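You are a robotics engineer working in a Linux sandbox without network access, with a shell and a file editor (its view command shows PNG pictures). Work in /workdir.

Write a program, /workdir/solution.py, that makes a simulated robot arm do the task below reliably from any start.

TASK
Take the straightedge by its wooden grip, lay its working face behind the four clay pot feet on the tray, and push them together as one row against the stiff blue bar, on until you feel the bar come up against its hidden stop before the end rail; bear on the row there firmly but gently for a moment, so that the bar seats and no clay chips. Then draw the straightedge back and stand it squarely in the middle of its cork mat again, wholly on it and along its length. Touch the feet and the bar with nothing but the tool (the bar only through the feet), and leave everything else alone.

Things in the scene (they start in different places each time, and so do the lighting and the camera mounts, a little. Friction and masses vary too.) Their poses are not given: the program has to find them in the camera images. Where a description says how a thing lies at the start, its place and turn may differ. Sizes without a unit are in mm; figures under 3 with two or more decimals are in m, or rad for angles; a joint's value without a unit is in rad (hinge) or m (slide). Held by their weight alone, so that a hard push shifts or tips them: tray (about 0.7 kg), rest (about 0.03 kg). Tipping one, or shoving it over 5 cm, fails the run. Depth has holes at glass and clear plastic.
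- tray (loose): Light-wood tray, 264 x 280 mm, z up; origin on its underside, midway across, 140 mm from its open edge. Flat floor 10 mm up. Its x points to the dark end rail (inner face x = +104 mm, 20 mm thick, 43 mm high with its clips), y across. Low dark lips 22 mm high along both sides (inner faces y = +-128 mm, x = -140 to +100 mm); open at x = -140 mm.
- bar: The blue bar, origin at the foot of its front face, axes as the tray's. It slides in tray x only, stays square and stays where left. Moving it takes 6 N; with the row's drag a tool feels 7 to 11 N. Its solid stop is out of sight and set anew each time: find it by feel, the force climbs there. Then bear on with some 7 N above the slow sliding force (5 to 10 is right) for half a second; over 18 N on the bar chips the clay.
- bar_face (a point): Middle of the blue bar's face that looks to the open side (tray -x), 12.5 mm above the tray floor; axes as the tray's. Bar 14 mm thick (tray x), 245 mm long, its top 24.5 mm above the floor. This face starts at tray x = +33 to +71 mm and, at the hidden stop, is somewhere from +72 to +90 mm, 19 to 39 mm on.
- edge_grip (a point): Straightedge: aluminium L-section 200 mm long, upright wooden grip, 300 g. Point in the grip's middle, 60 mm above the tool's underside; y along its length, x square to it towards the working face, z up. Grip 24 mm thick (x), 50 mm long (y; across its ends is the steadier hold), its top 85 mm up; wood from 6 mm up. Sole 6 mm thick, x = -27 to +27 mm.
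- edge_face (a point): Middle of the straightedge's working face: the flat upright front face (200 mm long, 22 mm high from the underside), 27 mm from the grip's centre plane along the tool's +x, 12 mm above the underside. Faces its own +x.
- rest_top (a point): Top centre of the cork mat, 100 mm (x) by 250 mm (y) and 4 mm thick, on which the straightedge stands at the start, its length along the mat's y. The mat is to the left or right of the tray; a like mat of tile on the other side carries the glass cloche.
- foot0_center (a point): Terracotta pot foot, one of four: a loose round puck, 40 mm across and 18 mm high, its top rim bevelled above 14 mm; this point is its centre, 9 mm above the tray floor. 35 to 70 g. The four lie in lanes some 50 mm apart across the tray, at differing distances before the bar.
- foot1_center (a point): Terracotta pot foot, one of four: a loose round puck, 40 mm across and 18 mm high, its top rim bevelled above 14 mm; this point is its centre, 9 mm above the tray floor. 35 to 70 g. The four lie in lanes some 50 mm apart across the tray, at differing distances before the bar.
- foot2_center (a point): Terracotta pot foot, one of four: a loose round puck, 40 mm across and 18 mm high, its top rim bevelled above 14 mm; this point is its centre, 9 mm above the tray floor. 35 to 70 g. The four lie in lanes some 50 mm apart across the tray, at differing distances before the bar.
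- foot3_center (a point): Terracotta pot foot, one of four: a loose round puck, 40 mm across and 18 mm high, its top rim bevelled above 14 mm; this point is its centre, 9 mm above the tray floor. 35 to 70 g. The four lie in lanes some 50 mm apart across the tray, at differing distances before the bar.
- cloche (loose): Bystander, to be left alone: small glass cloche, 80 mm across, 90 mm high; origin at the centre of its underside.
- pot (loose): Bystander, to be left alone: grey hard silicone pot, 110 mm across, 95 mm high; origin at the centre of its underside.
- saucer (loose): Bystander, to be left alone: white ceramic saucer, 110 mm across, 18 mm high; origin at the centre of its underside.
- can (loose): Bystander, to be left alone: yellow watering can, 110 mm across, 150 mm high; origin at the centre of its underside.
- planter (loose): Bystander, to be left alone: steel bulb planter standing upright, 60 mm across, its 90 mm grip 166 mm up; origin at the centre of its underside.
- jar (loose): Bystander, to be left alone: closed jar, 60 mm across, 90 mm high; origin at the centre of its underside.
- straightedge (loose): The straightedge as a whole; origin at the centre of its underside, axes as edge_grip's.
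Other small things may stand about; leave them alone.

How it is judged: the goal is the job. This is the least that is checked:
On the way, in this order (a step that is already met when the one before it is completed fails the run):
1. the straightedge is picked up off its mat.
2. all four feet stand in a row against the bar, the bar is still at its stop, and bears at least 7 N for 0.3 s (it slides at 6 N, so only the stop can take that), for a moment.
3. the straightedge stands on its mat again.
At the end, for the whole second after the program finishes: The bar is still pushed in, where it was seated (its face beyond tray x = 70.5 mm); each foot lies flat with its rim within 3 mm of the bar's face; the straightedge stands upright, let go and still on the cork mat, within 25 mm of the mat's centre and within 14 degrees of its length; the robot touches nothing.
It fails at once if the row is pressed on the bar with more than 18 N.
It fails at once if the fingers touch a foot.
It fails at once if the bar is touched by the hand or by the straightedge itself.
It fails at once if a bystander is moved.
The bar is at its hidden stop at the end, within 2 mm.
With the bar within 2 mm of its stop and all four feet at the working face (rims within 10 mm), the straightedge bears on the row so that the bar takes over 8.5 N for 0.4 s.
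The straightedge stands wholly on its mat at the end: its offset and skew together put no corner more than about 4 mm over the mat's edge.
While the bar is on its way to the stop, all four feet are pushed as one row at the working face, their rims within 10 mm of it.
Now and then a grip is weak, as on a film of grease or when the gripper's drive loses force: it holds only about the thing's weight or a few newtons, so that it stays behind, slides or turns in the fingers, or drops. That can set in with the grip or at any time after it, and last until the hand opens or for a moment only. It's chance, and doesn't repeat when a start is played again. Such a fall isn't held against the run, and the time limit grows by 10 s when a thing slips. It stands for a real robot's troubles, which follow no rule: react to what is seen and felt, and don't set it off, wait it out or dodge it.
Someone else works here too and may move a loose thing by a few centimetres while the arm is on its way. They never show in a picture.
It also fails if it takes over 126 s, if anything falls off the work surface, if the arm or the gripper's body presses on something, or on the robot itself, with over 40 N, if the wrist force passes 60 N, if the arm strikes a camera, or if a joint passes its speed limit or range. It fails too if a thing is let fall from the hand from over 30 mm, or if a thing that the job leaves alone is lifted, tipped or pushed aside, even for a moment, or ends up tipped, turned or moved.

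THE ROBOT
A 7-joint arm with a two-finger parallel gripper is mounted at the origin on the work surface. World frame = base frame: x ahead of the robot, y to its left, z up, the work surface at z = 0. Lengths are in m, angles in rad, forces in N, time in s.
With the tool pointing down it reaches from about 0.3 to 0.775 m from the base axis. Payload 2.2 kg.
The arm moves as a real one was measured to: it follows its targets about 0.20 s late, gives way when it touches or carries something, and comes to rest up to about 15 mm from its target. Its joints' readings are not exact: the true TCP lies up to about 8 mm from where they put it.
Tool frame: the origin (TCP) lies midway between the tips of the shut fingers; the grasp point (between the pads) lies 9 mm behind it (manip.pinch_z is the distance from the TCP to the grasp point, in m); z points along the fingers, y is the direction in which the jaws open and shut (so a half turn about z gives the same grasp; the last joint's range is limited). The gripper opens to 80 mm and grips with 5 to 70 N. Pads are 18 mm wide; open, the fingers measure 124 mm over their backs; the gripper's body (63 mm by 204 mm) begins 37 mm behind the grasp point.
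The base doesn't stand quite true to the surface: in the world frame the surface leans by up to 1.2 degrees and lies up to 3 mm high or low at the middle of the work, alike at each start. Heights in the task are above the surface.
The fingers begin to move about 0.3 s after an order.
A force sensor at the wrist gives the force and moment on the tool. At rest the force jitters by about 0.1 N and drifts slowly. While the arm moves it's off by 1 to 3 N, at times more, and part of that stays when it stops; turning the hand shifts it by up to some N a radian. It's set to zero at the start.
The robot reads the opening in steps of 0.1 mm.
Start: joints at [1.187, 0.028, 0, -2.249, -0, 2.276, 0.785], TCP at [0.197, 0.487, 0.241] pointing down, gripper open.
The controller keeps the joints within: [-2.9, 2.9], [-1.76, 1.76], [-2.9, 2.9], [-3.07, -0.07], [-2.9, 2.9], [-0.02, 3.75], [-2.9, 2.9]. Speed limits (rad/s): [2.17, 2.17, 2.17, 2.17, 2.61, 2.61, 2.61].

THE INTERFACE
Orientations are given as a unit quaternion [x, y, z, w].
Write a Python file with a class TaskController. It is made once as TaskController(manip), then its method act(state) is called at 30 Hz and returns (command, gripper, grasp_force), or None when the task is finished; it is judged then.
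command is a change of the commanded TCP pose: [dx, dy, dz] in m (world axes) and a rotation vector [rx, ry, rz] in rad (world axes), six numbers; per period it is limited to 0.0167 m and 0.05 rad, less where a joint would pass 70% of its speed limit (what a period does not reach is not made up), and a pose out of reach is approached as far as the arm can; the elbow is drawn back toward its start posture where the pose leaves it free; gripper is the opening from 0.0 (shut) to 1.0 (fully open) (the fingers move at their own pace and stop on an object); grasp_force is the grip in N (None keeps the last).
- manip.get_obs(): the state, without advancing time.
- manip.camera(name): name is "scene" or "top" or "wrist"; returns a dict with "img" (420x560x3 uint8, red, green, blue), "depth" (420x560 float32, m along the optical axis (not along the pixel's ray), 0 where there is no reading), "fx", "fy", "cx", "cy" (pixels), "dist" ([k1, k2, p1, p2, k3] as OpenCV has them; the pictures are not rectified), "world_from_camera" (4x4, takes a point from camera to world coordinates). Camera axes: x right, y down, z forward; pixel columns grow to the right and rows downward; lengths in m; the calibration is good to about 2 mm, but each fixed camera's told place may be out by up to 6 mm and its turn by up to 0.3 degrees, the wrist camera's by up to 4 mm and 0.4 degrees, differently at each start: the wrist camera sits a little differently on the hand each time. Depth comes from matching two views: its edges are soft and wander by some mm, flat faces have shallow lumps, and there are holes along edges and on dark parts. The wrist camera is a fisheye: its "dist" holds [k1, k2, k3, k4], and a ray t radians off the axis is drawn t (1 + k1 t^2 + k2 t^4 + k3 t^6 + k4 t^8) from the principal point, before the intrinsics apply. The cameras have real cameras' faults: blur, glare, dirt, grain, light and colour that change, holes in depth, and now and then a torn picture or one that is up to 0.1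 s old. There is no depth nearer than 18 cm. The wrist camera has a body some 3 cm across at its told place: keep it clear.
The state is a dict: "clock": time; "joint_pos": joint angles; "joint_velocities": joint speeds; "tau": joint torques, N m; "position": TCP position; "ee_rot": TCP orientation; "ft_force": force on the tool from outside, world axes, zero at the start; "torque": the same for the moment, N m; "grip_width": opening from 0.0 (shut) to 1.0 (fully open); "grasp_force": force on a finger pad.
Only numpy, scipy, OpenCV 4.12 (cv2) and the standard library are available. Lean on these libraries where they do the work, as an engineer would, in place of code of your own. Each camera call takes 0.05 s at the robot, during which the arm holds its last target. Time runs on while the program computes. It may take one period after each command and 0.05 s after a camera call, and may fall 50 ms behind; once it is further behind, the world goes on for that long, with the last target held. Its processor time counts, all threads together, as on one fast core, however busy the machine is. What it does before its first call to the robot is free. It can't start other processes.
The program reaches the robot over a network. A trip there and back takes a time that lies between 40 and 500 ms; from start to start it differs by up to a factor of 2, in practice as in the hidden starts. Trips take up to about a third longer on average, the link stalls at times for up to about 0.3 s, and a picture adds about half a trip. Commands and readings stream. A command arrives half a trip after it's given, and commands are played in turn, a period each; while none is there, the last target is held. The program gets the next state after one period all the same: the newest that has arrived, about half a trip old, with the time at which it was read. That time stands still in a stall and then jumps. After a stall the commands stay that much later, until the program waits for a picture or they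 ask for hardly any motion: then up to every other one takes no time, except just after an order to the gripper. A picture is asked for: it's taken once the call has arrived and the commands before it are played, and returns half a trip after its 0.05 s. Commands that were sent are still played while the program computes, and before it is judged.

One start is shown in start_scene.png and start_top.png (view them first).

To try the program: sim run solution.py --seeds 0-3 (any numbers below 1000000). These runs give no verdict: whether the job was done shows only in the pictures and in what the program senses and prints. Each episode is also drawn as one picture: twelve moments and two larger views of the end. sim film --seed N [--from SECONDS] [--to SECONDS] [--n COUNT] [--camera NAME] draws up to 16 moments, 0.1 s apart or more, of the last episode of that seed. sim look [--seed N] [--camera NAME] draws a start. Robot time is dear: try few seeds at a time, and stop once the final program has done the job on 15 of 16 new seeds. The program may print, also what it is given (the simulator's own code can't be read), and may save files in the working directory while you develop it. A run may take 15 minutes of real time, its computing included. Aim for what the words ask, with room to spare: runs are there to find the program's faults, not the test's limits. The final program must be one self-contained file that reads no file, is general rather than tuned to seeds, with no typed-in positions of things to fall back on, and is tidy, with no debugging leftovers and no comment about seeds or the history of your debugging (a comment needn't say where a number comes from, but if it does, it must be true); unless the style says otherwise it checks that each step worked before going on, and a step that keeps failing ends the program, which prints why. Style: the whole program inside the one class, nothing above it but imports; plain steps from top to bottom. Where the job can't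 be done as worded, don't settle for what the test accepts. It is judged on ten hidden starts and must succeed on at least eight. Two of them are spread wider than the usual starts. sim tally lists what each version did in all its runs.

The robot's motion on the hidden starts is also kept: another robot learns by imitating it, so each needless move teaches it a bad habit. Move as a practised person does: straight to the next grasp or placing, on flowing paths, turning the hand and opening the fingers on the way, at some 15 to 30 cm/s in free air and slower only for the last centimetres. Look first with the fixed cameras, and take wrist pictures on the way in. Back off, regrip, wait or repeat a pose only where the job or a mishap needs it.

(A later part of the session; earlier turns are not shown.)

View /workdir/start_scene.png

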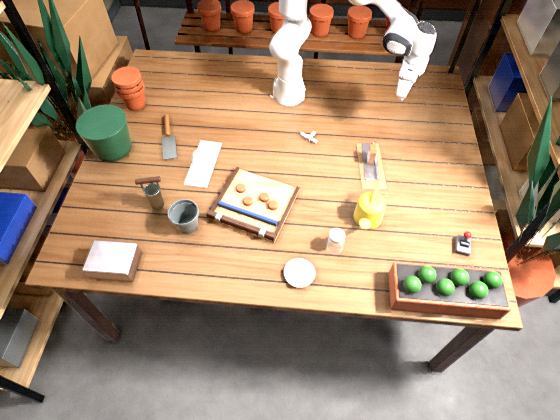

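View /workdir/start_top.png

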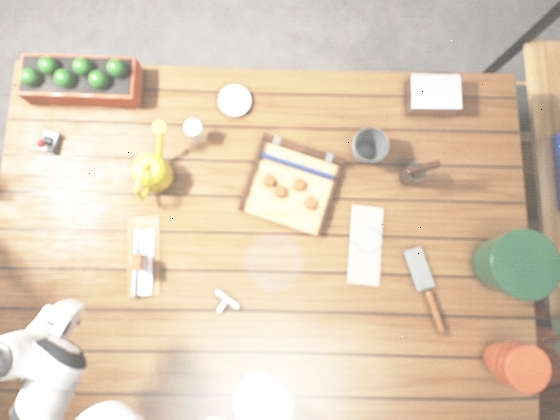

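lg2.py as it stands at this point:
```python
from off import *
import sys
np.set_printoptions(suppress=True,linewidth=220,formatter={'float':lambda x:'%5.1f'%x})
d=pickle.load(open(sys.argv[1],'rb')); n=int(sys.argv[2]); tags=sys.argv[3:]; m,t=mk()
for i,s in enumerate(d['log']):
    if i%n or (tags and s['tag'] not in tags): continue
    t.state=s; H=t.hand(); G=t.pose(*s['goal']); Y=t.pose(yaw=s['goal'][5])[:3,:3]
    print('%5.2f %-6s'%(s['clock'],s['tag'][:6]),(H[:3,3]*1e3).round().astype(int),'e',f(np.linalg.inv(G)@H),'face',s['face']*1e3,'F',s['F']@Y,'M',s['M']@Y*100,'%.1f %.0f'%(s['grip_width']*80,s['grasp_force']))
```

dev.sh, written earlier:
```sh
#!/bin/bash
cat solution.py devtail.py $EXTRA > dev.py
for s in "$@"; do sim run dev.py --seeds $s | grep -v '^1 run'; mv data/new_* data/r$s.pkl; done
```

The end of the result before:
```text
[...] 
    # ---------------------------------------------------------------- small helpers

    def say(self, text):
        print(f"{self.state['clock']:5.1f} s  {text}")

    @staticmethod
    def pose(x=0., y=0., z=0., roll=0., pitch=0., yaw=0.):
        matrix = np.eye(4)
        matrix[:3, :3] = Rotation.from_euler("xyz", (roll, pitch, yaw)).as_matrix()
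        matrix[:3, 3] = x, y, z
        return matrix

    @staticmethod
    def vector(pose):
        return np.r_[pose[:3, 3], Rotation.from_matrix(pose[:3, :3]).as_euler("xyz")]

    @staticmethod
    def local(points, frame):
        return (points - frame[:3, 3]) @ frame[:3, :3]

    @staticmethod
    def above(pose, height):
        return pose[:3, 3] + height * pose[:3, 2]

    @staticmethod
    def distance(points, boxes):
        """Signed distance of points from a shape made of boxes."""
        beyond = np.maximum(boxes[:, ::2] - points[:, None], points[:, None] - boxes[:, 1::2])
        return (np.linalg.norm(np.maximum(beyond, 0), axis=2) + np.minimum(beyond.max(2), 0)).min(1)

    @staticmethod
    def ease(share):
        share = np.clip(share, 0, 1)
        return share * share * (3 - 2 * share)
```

```bash
cd /workdir; sim run solution.py --seeds 100-107
```

```text
seed 100: ran (33.22 s, 0.75 s of it while the program computed)
  peaks (forces smoothed over 0.04 s; joint_speed as a share of its limit): {'wrist_N': 15.23, 'joint_speed': 0.37}
  printed:
     21.5 s  slid at 7.8 N, bore on with 6.5 N more
     23.7 s  bar at 90 mm, 3.7 feet, widest gap -1.4 mm
     31.6 s  straightedge -3, -3 mm and 0.0 deg off the mat's middle
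     31.6 s  done
seed 101: ran (30.79 s, 0.71 s of it while the program computed)
  peaks (forces smoothed over 0.04 s; joint_speed as a share of its limit): {'wrist_N': 14.16, 'joint_speed': 0.54}
  printed:
     20.1 s  slid at 7.7 N, bore on with 6.3 N more
     22.1 s  bar at 80 mm, 3.7 feet, widest gap -1.0 mm
     29.2 s  straightedge 1, -3 mm and 0.1 deg off the mat's middle
     29.2 s  done
seed 102: ran (31.66 s, 0.67 s of it while the program computed)
  peaks (forces smoothed over 0.04 s; joint_speed as a share of its limit): {'wrist_N': 14.85, 'joint_speed': 0.51}
  printed:
     20.8 s  slid at 7.5 N, bore on with 6.7 N more
     23.0 s  bar at 76 mm, 3.8 feet, widest gap -1.5 mm
     30.1 s  straightedge 1, -3 mm and 0.2 deg off the mat's middle
     30.1 s  done
seed 103: ran (79.17 s, 1.27 s of it while the program computed)
  peaks (forces smoothed over 0.04 s; joint_speed as a share of its limit): {'wrist_N': 15.35, 'joint_speed': 0.42}
  printed:
     23.3 s  mishap: no stop is felt where it should be
     32.1 s  mishap: the gripper has lost its force
     48.6 s  mishap: the bar is not felt: the straightedge gives way in the fingers
     67.2 s  slid at 8.3 N, bore on with 6.5 N more
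     69.5 s  bar at 81 mm, 3.7 feet, widest gap -1.1 mm
     77.5 s  straightedge -4, -3 mm and 0.5 deg off the mat's middle
     77.5 s  done
seed 104: ran (31.21 s, 0.69 s of it while the program computed)
  peaks (forces smoothed over 0.04 s; joint_speed as a share of its limit): {'wrist_N': 15.35, 'joint_speed': 0.38}
  printed:
     19.6 s  slid at 8.1 N, bore on with 6.6 N more
     22.0 s  bar at 79 mm, 3.7 feet, widest gap -1.4 mm
     29.6 s  straightedge 1, -3 mm and 0.3 deg off the mat's middle
     29.6 s  done
seed 105: ran (32.9 s, 0.69 s of it while the program computed)
  peaks (forces smoothed over 0.04 s; joint_speed as a share of its limit): {'wrist_N': 15.35, 'joint_speed': 0.53}
  printed:
     20.9 s  slid at 7.7 N, bore on with 6.5 N more
     23.4 s  bar at 83 mm, 3.8 feet, widest gap -1.3 mm
     31.3 s  straightedge 1, -2 mm and 0.1 deg off the mat's middle
     31.3 s  done
seed 106: ran (43.64 s, 0.9 s of it while the program computed)
  peaks (forces smoothed over 0.04 s; joint_speed as a share of its limit): {'wrist_N': 14.46, 'joint_speed': 0.4}
  printed:
     14.6 s  mishap: the bar is not felt: the straightedge gives way in the fingers
     32.9 s  slid at 7.7 N, bore on with 6.6 N more
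     35.0 s  bar at 79 mm, 3.7 feet, widest gap -1.0 mm
     42.1 s  straightedge -2, -5 mm and 0.6 deg off the mat's middle
     42.1 s  done
seed 107: ran (33.87 s, 0.64 s of it while the program computed)
  peaks (forces smoothed over 0.04 s; joint_speed as a share of its limit): {'wrist_N': 15.28, 'joint_speed': 0.52}
  printed:
     22.2 s  slid at 7.7 N, bore on with 6.8 N more
     24.5 s  bar at 89 mm, 3.7 feet, widest gap -1.2 mm
     32.2 s  straightedge -2, -3 mm and 0.7 deg off the mat's middle
     32.2 s  done
seed 100 drawn, picture: /workdir/pics/film_35_100.png
seed 101 drawn, picture: /workdir/pics/film_35_101.png
seed 102 drawn, picture: /workdir/pics/film_35_102.png
seed 103 drawn, picture: /workdir/pics/film_35_103.png
seed 104 drawn, picture: /workdir/pics/film_35_104.png
seed 105 drawn, picture: /workdir/pics/film_35_105.png
seed 106 drawn, picture: /workdir/pics/film_35_106.png
seed 107 drawn, picture: /workdir/pics/film_35_107.png
8 run
```

```bash
cd /workdir; sim film --seed 103 --from 14 --to 33 --n 16 --camera wrist; sim film --seed 103 --from 42 --to 53 --n 12 --camera wrist; sim film --seed 106 --from 9 --to 20 --n 12 --camera wrist; sim tally | tail -5
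```

View /workdir/pics/film_35_103.png

```text
picture: /workdir/pics/part_0_103.png
picture: /workdir/pics/part_1_103.png
picture: /workdir/pics/part_2_106.png
version 9, dev.py: 1 runs, on seeds 14; peak wrist force 15 N, highest fall 61 mm, largest shift of a thing to be left alone 0 mm
version 10, dev.py: 1 runs, on seeds 16; peak wrist force 15 N, highest fall 1 mm, largest shift of a thing to be left alone 0 mm
version 11, dev.py: 1 runs, on seeds 17; peak wrist force 14 N, highest fall 0 mm, largest shift of a thing to be left alone 0 mm
version 12, dev.py: 1 runs, on seeds 18; peak wrist force 15 N, highest fall 0 mm, largest shift of a thing to be left alone 0 mm
version 13, solution.py as it stands: 8 runs, on seeds 100-107; peak wrist force 15 N, highest fall 0 mm, largest shift of a thing to be left alone 6 mm
```

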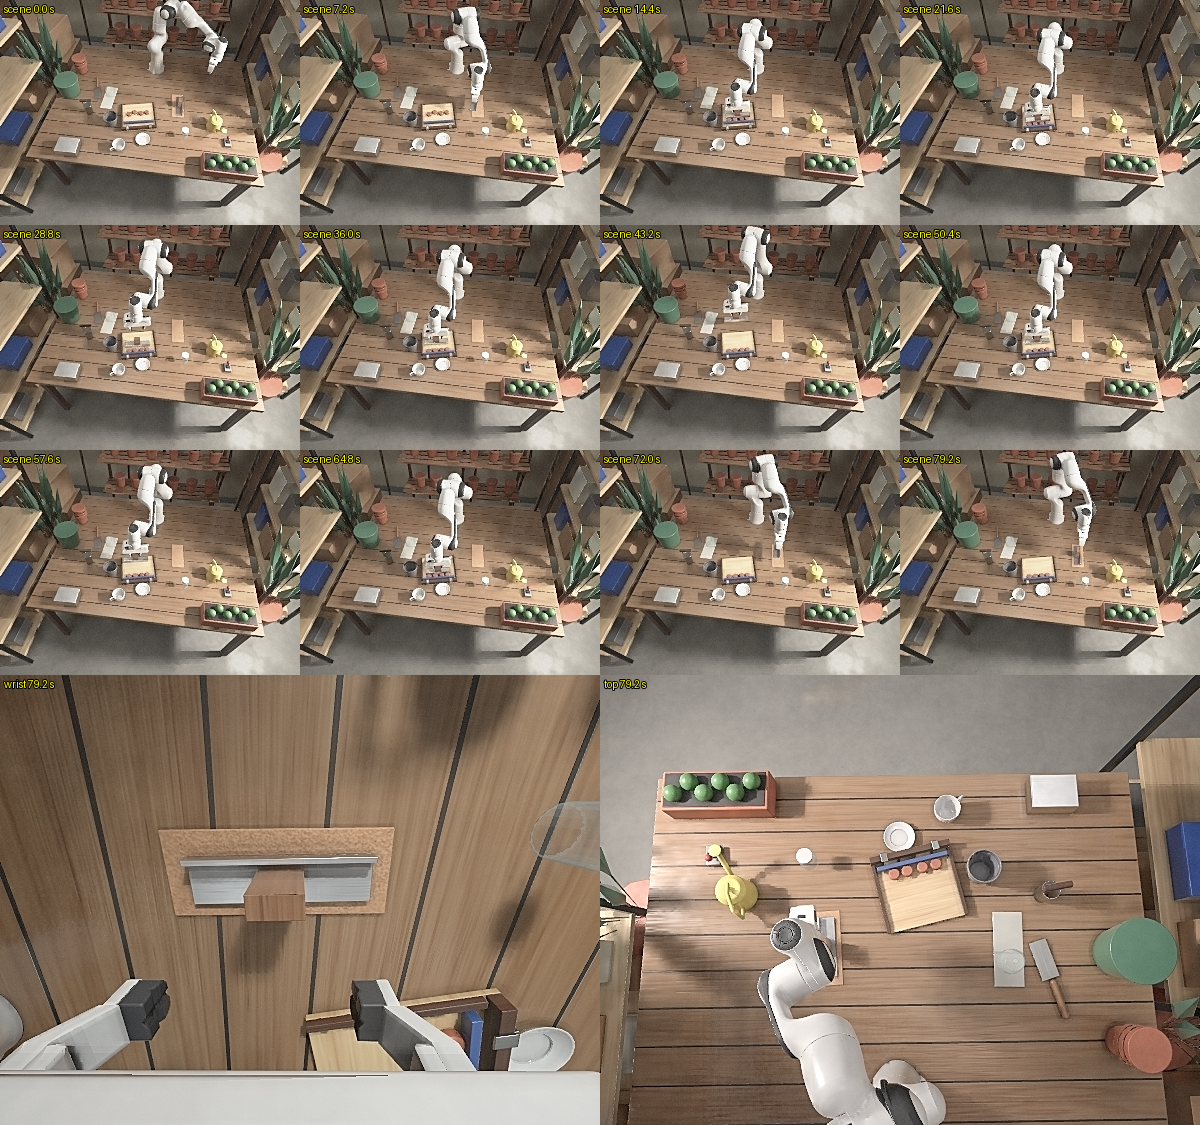

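View /workdir/pics/part_0_103.png

View /workdir/pics/part_2_106.png

```bash
cd /workdir; cat > injE.py <<'E'
_j=TaskController.let_go
TaskController.TRIES=1
E
EXTRA=injE.py ./dev.sh 103; python3 lg2.py data/r103.pkl 5 push_row | cut -c1-170; sim tally | head -12
```

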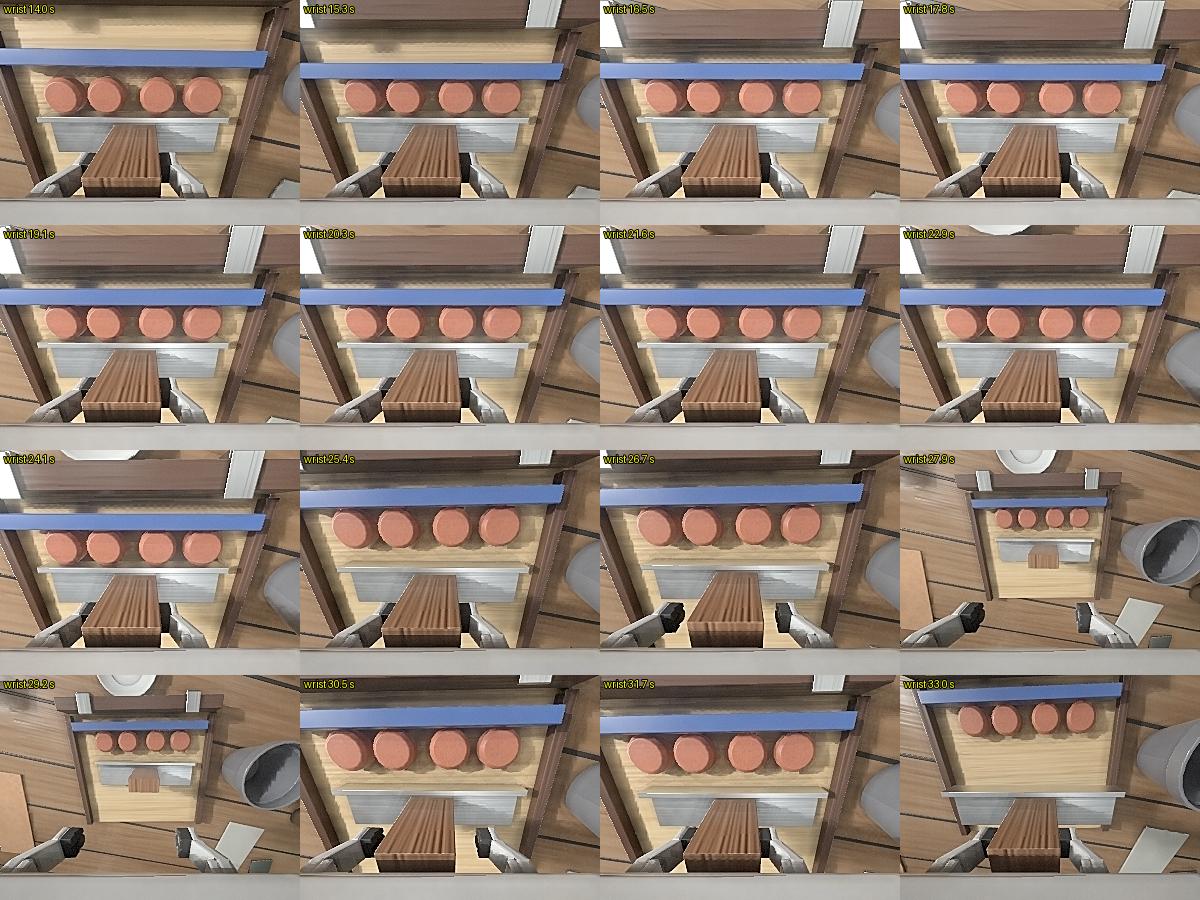

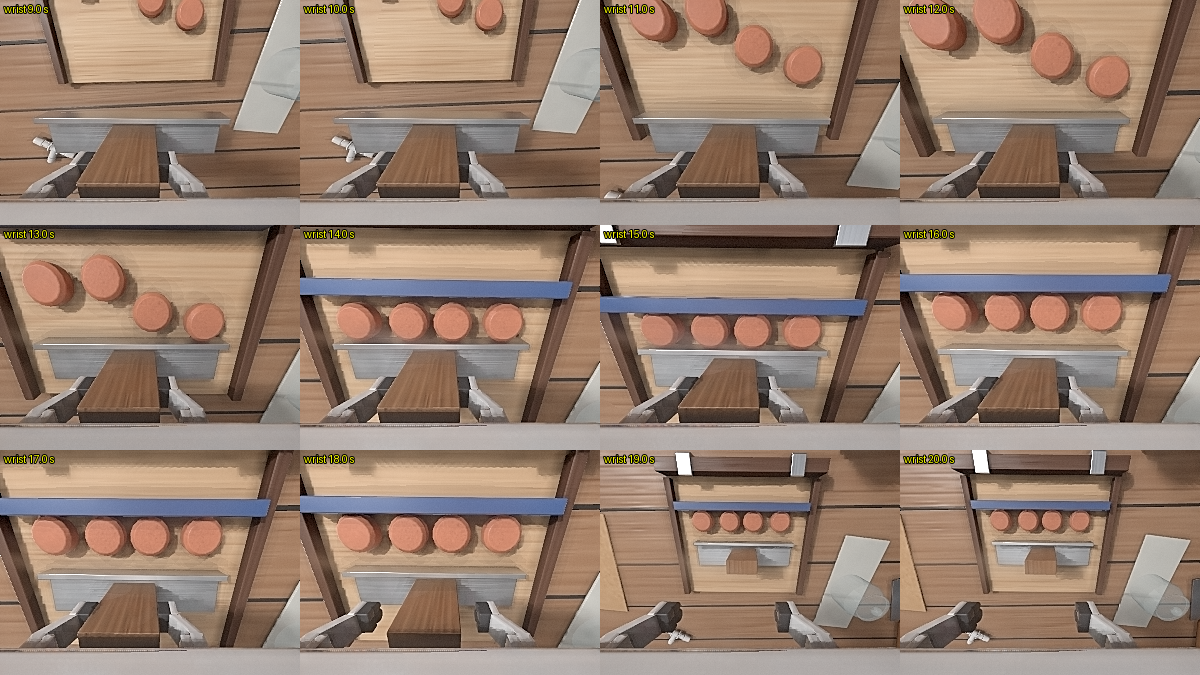

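```text
seed 103: ran (30.11 s, 0.72 s of it while the program computed)
  peaks (forces smoothed over 0.04 s; joint_speed as a share of its limit): {'wrist_N': 14.6, 'joint_speed': 0.36}
  printed:
     18.5 s  slid at 8.1 N, bore on with 6.4 N more
     20.9 s  bar at 78 mm, 3.6 feet, widest gap -1.6 mm
     28.5 s  straightedge -2, -3 mm and -0.1 deg off the mat's middle
     28.5 s  done
seed 103 drawn, picture: /workdir/pics/film_36_103.png
12.03 push_r [ 501 -115   66] e [ -6.8   0.3  15.2   0.3   0.7  -0.1] face [-86.4   0.5   9.6] F [ -0.9   0.2   2.4] M [ 25.4   6.1   2.2] 49.3 70
12.22 push_r [ 501 -115   66] e [-15.0   0.2  14.8   0.3   0.5  -0.2] face [-85.8   0.5   9.4] F [ -1.1   0.3   3.9] M [ 36.6   9.5   4.4] 49.3 70
12.43 push_r [ 502 -115   66] e [-24.4   0.1  14.0   0.4   0.3  -0.2] face [-85.0   0.4   9.3] F [ -1.2   0.4   4.8] M [ 39.1  10.8   3.8] 49.3 70
12.60 push_r [ 503 -115   66] e [-33.6  -0.1  13.0   0.4   0.2  -0.2] face [-84.1   0.2   9.3] F [ -1.3   0.6   5.4] M [ 28.4  14.8   1.3] 49.3 70
12.72 push_r [ 505 -114   66] e [-41.4  -0.3  12.1   0.4   0.1  -0.2] face [-81.8   0.0   9.3] F [ -1.3   0.4   5.1] M [ 19.4  21.4  -0.1] 49.3 70
12.93 push_r [ 514 -112   66] e [-41.6  -0.2  11.5   0.3  -0.5   0.3] face [-71.5   0.2   9.7] F [ -1.6   0.4   5.1] M [ 49.8  36.7   4.6] 49.3 70
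13.11 push_r [ 524 -109   66] e [-41.3  -0.2  10.7   0.3  -0.8   0.7] face [-60.9   0.4  10.0] F [ -1.1   0.5   4.9] M [ 52.8  42.2   5.9] 49.3 70
13.25 push_r [ 532 -108   66] e [-43.2  -0.6   9.8   0.4  -0.9   0.9] face [-52.8   0.2   9.9] F [ -1.4   0.8   4.7] M [ 42.7  41.5   5.1] 49.3 70
13.44 push_r [ 543 -106   66] e [-42.4  -1.6   9.1   0.4  -1.0   0.8] face [-41.9  -0.8   9.9] F [ -1.1   0.6   4.1] M [ -3.4  48.7  -0.7] 49.3 70
13.53 push_r [ 548 -106   66] e [-45.8  -2.0   8.7   0.4  -1.0   0.8] face [-36.6  -1.2   9.9] F [ -2.3   0.5   3.7] M [-12.8  43.7  -1.1] 49.3 70
13.77 push_r [ 562 -103   66] e [-38.7  -2.7   8.4   0.5  -1.1   0.7] face [-22.8  -1.9   9.9] F [ -1.3  -0.4   2.8] M [-19.0  41.0  -2.7] 49.3 70
13.92 push_r [ 570 -101   66] e [-34.8  -2.8   8.6   0.5  -1.1   0.7] face [-14.0  -2.0   9.9] F [ -1.4  -0.1   1.5] M [-21.2  38.7  -3.5] 49.3 70
14.10 push_r [581 -98  66] e [-27.8  -2.7   8.9   0.6  -1.0   0.7] face [ -3.3  -1.8   9.9] F [ -1.7   0.8   1.3] M [-18.1  36.1  -3.2] 49.3 70
14.28 push_r [590 -96  66] e [-22.0  -2.6   9.2   0.6  -1.0   0.7] face [  5.8  -1.7   9.9] F [ -1.2   0.5   1.7] M [-18.0  34.7  -3.2] 49.3 70
14.43 push_r [594 -95  66] e [-20.8  -2.7   8.9   0.7  -0.8   0.5] face [ 10.2  -1.9   9.6] F [ -2.9   1.2   3.7] M [-23.8  81.5 -13.4] 49.3 70
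14.59 push_r [595 -95  66] e [-23.4  -2.9   8.6   0.8  -0.2   0.3] face [ 10.5  -2.1   9.5] F [ -5.5   1.0   4.3] M [-15.9 140.7 -24.2] 49.3 70
14.74 push_r [595 -95  66] e [-26.3  -3.0   8.0   0.9   0.1   0.3] face [ 10.7  -2.1   9.6] F [ -6.8   1.3   5.2] M [-17.2 172.3 -23.2] 49.3 70
14.91 push_r [597 -95  66] e [-28.5  -3.4   7.2   0.9   0.3   0.3] face [ 11.6  -2.5   9.6] F [ -8.0   1.3   5.1] M [-20.6 192.2 -23.0] 49.3 70
15.09 push_r [599 -95  66] e [-27.9  -3.8   6.4   0.9   0.5   0.3] face [ 13.8  -2.9   9.6] F [ -8.0   0.9   5.1] M [-23.8 201.8 -22.3] 49.3 70
15.27 push_r [602 -94  66] e [-26.6  -4.0   5.6   0.9   0.5   0.3] face [ 16.6  -3.0   9.6] F [ -8.8   1.2   5.1] M [-24.2 203.4 -20.0] 49.3 70
15.42 push_r [604 -94  66] e [-25.4  -4.0   4.9   0.9   0.6   0.3] face [ 19.3  -3.0   9.6] F [ -8.7   1.1   4.5] M [-23.2 203.0 -18.1] 49.3 70
15.57 push_r [607 -93  66] e [-24.0  -4.0   4.2   0.9   0.6   0.4] face [ 22.2  -3.0   9.7] F [ -8.6   1.3   4.6] M [-23.7 200.1 -17.4] 49.3 70
15.78 push_r [610 -92  66] e [-22.9  -4.0   3.7   0.9   0.6   0.4] face [ 24.9  -3.0   9.7] F [ -7.8   0.9   3.9] M [-22.0 191.8 -14.3] 49.3 70
15.91 push_r [611 -92  66] e [-23.4  -4.0   3.4   1.0   0.6   0.4] face [ 26.3  -3.0   9.7] F [ -7.6   1.0   3.3] M [-20.2 188.2 -13.2] 49.3 70
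16.11 push_r [613 -92  67] e [-23.3  -3.9   3.3   1.0   0.7   0.4] face [ 28.2  -2.9   9.8] F [ -7.6   0.6   2.7] M [-18.7 187.1 -12.4] 49.3 70
16.26 push_r [614 -91  67] e [-23.8  -3.9   3.3   1.0   0.7   0.4] face [ 29.5  -2.9   9.8] F [ -7.8   0.8   2.5] M [-17.2 185.5 -11.2] 49.3 70
16.44 push_r [616 -91  67] e [-23.9  -3.9   3.4   1.0   0.7   0.4] face [ 31.1  -2.9   9.9] F [ -7.7   0.6   2.6] M [-16.8 186.1 -10.6] 49.3 70
16.57 push_r [617 -90  67] e [-24.3  -4.0   3.3   1.0   0.8   0.4] face [ 32.4  -2.9   9.9] F [ -7.7   0.6   2.6] M [-16.6 186.7 -10.9] 49.3 70
16.77 push_r [618 -90  67] e [-25.3  -4.0   3.4   1.1   1.0   0.4] face [ 33.0  -2.9   9.9] F [ -8.9   0.8   3.0] M [-15.3 215.6  -9.0] 49.3 70
16.90 push_r [618 -90  67] e [-26.5  -4.1   3.3   1.1   1.1   0.4] face [ 33.0  -2.9  10.0] F [-10.0   0.9   3.3] M [-14.8 233.2  -8.8] 49.3 70
17.01 push_r [618 -90  67] e [-27.6  -4.1   3.1   1.1   1.3   0.4] face [ 33.1  -2.9  10.0] F [-10.4   1.0   3.5] M [-14.3 244.3  -8.6] 49.3 70
17.23 push_r [619 -90  67] e [-28.4  -4.2   3.3   1.2   1.5   0.4] face [ 33.1  -2.9  10.1] F [-11.3   1.0   3.9] M [-12.8 270.8  -6.7] 49.3 70
17.42 push_r [619 -90  67] e [-29.1  -4.2   3.5   1.2   1.7   0.4] face [ 33.2  -3.0  10.2] F [-12.1   1.1   4.0] M [-11.7 290.8  -5.5] 49.3 70
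17.61 push_r [619 -90  68] e [-29.7  -4.3   3.6   1.2   1.9   0.4] face [ 33.2  -3.0  10.3] F [-12.6   1.2   4.2] M [-11.0 304.0  -5.0] 49.3 70
17.77 push_r [619 -90  68] e [-30.2  -4.3   3.7   1.3   2.1   0.4] face [ 33.3  -3.0  10.3] F [-13.2   1.4   4.4] M [-10.5 318.8  -4.4] 49.3 70
17.93 push_r [619 -90  68] e [-30.6  -4.4   3.8   1.3   2.2   0.4] face [ 33.3  -3.0  10.3] F [-13.7   1.6   4.6] M [-10.0 330.8  -3.6] 49.3 70
18.10 push_r [619 -90  68] e [-30.9  -4.4   3.9   1.3   2.3   0.4] face [ 33.3  -3.1  10.4] F [-13.9   1.5   4.8] M [ -9.8 339.2  -3.0] 49.3 70
18.15 push_r [620 -90  68] e [-31.2  -4.4   3.9   1.3   2.3   0.4] face [ 33.3  -3.1  10.4] F [-14.2   1.6   4.9] M [ -9.5 345.3  -3.2] 49.3 70
18.40 push_r [620 -90  68] e [-31.3  -4.4   4.0   1.3   2.5   0.4] face [ 33.4  -3.1  10.4] F [-14.3   1.6   4.9] M [ -9.6 350.6  -2.9] 49.3 70
versions 1-2: 8 runs
version 3, ex.py: 1 runs, on seeds 1; peak wrist force 25 N, highest fall 0 mm, largest shift of a thing to be left alone 0 mm
version 4, dev.py: 2 runs, on seeds 0,5; peak wrist force 16 N, highest fall 0 mm, largest shift of a thing to be left alone 0 mm
version 5, dev.py: 4 runs, on seeds 2-3,6-7; peak wrist force 15 N, highest fall 0 mm, largest shift of a thing to be left alone 0 mm
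version 6, dev.py: 6 runs, on seeds 8-13; peak wrist force 16 N, highest fall 0 mm, largest shift of a thing to be left alone 0 mm
version 7, dev.py: 1 runs, on seeds 14; peak wrist force 18 N, highest fall 59 mm, largest shift of a thing to be left alone 78 mm
version 8, dev.py: 1 runs, on seeds 15; peak wrist force 14 N, highest fall 0 mm, largest shift of a thing to be left alone 0 mm
version 9, dev.py: 1 runs, on seeds 14; peak wrist force 15 N, highest fall 61 mm, largest shift of a thing to be left alone 0 mm
version 10, dev.py: 1 runs, on seeds 16; peak wrist force 15 N, highest fall 1 mm, largest shift of a thing to be left alone 0 mm
version 11, dev.py: 1 runs, on seeds 17; peak wrist force 14 N, highest fall 0 mm, largest shift of a thing to be left alone 0 mm
version 12, dev.py: 1 runs, on seeds 18; peak wrist force 15 N, highest fall 0 mm, largest shift of a thing to be left alone 0 mm
version 13, solution.py as it stands: 8 runs, on seeds 100-107; peak wrist force 15 N, highest fall 0 mm, largest shift of a thing to be left alone 6 mm
```

View /workdir/pics/part_1_103.png

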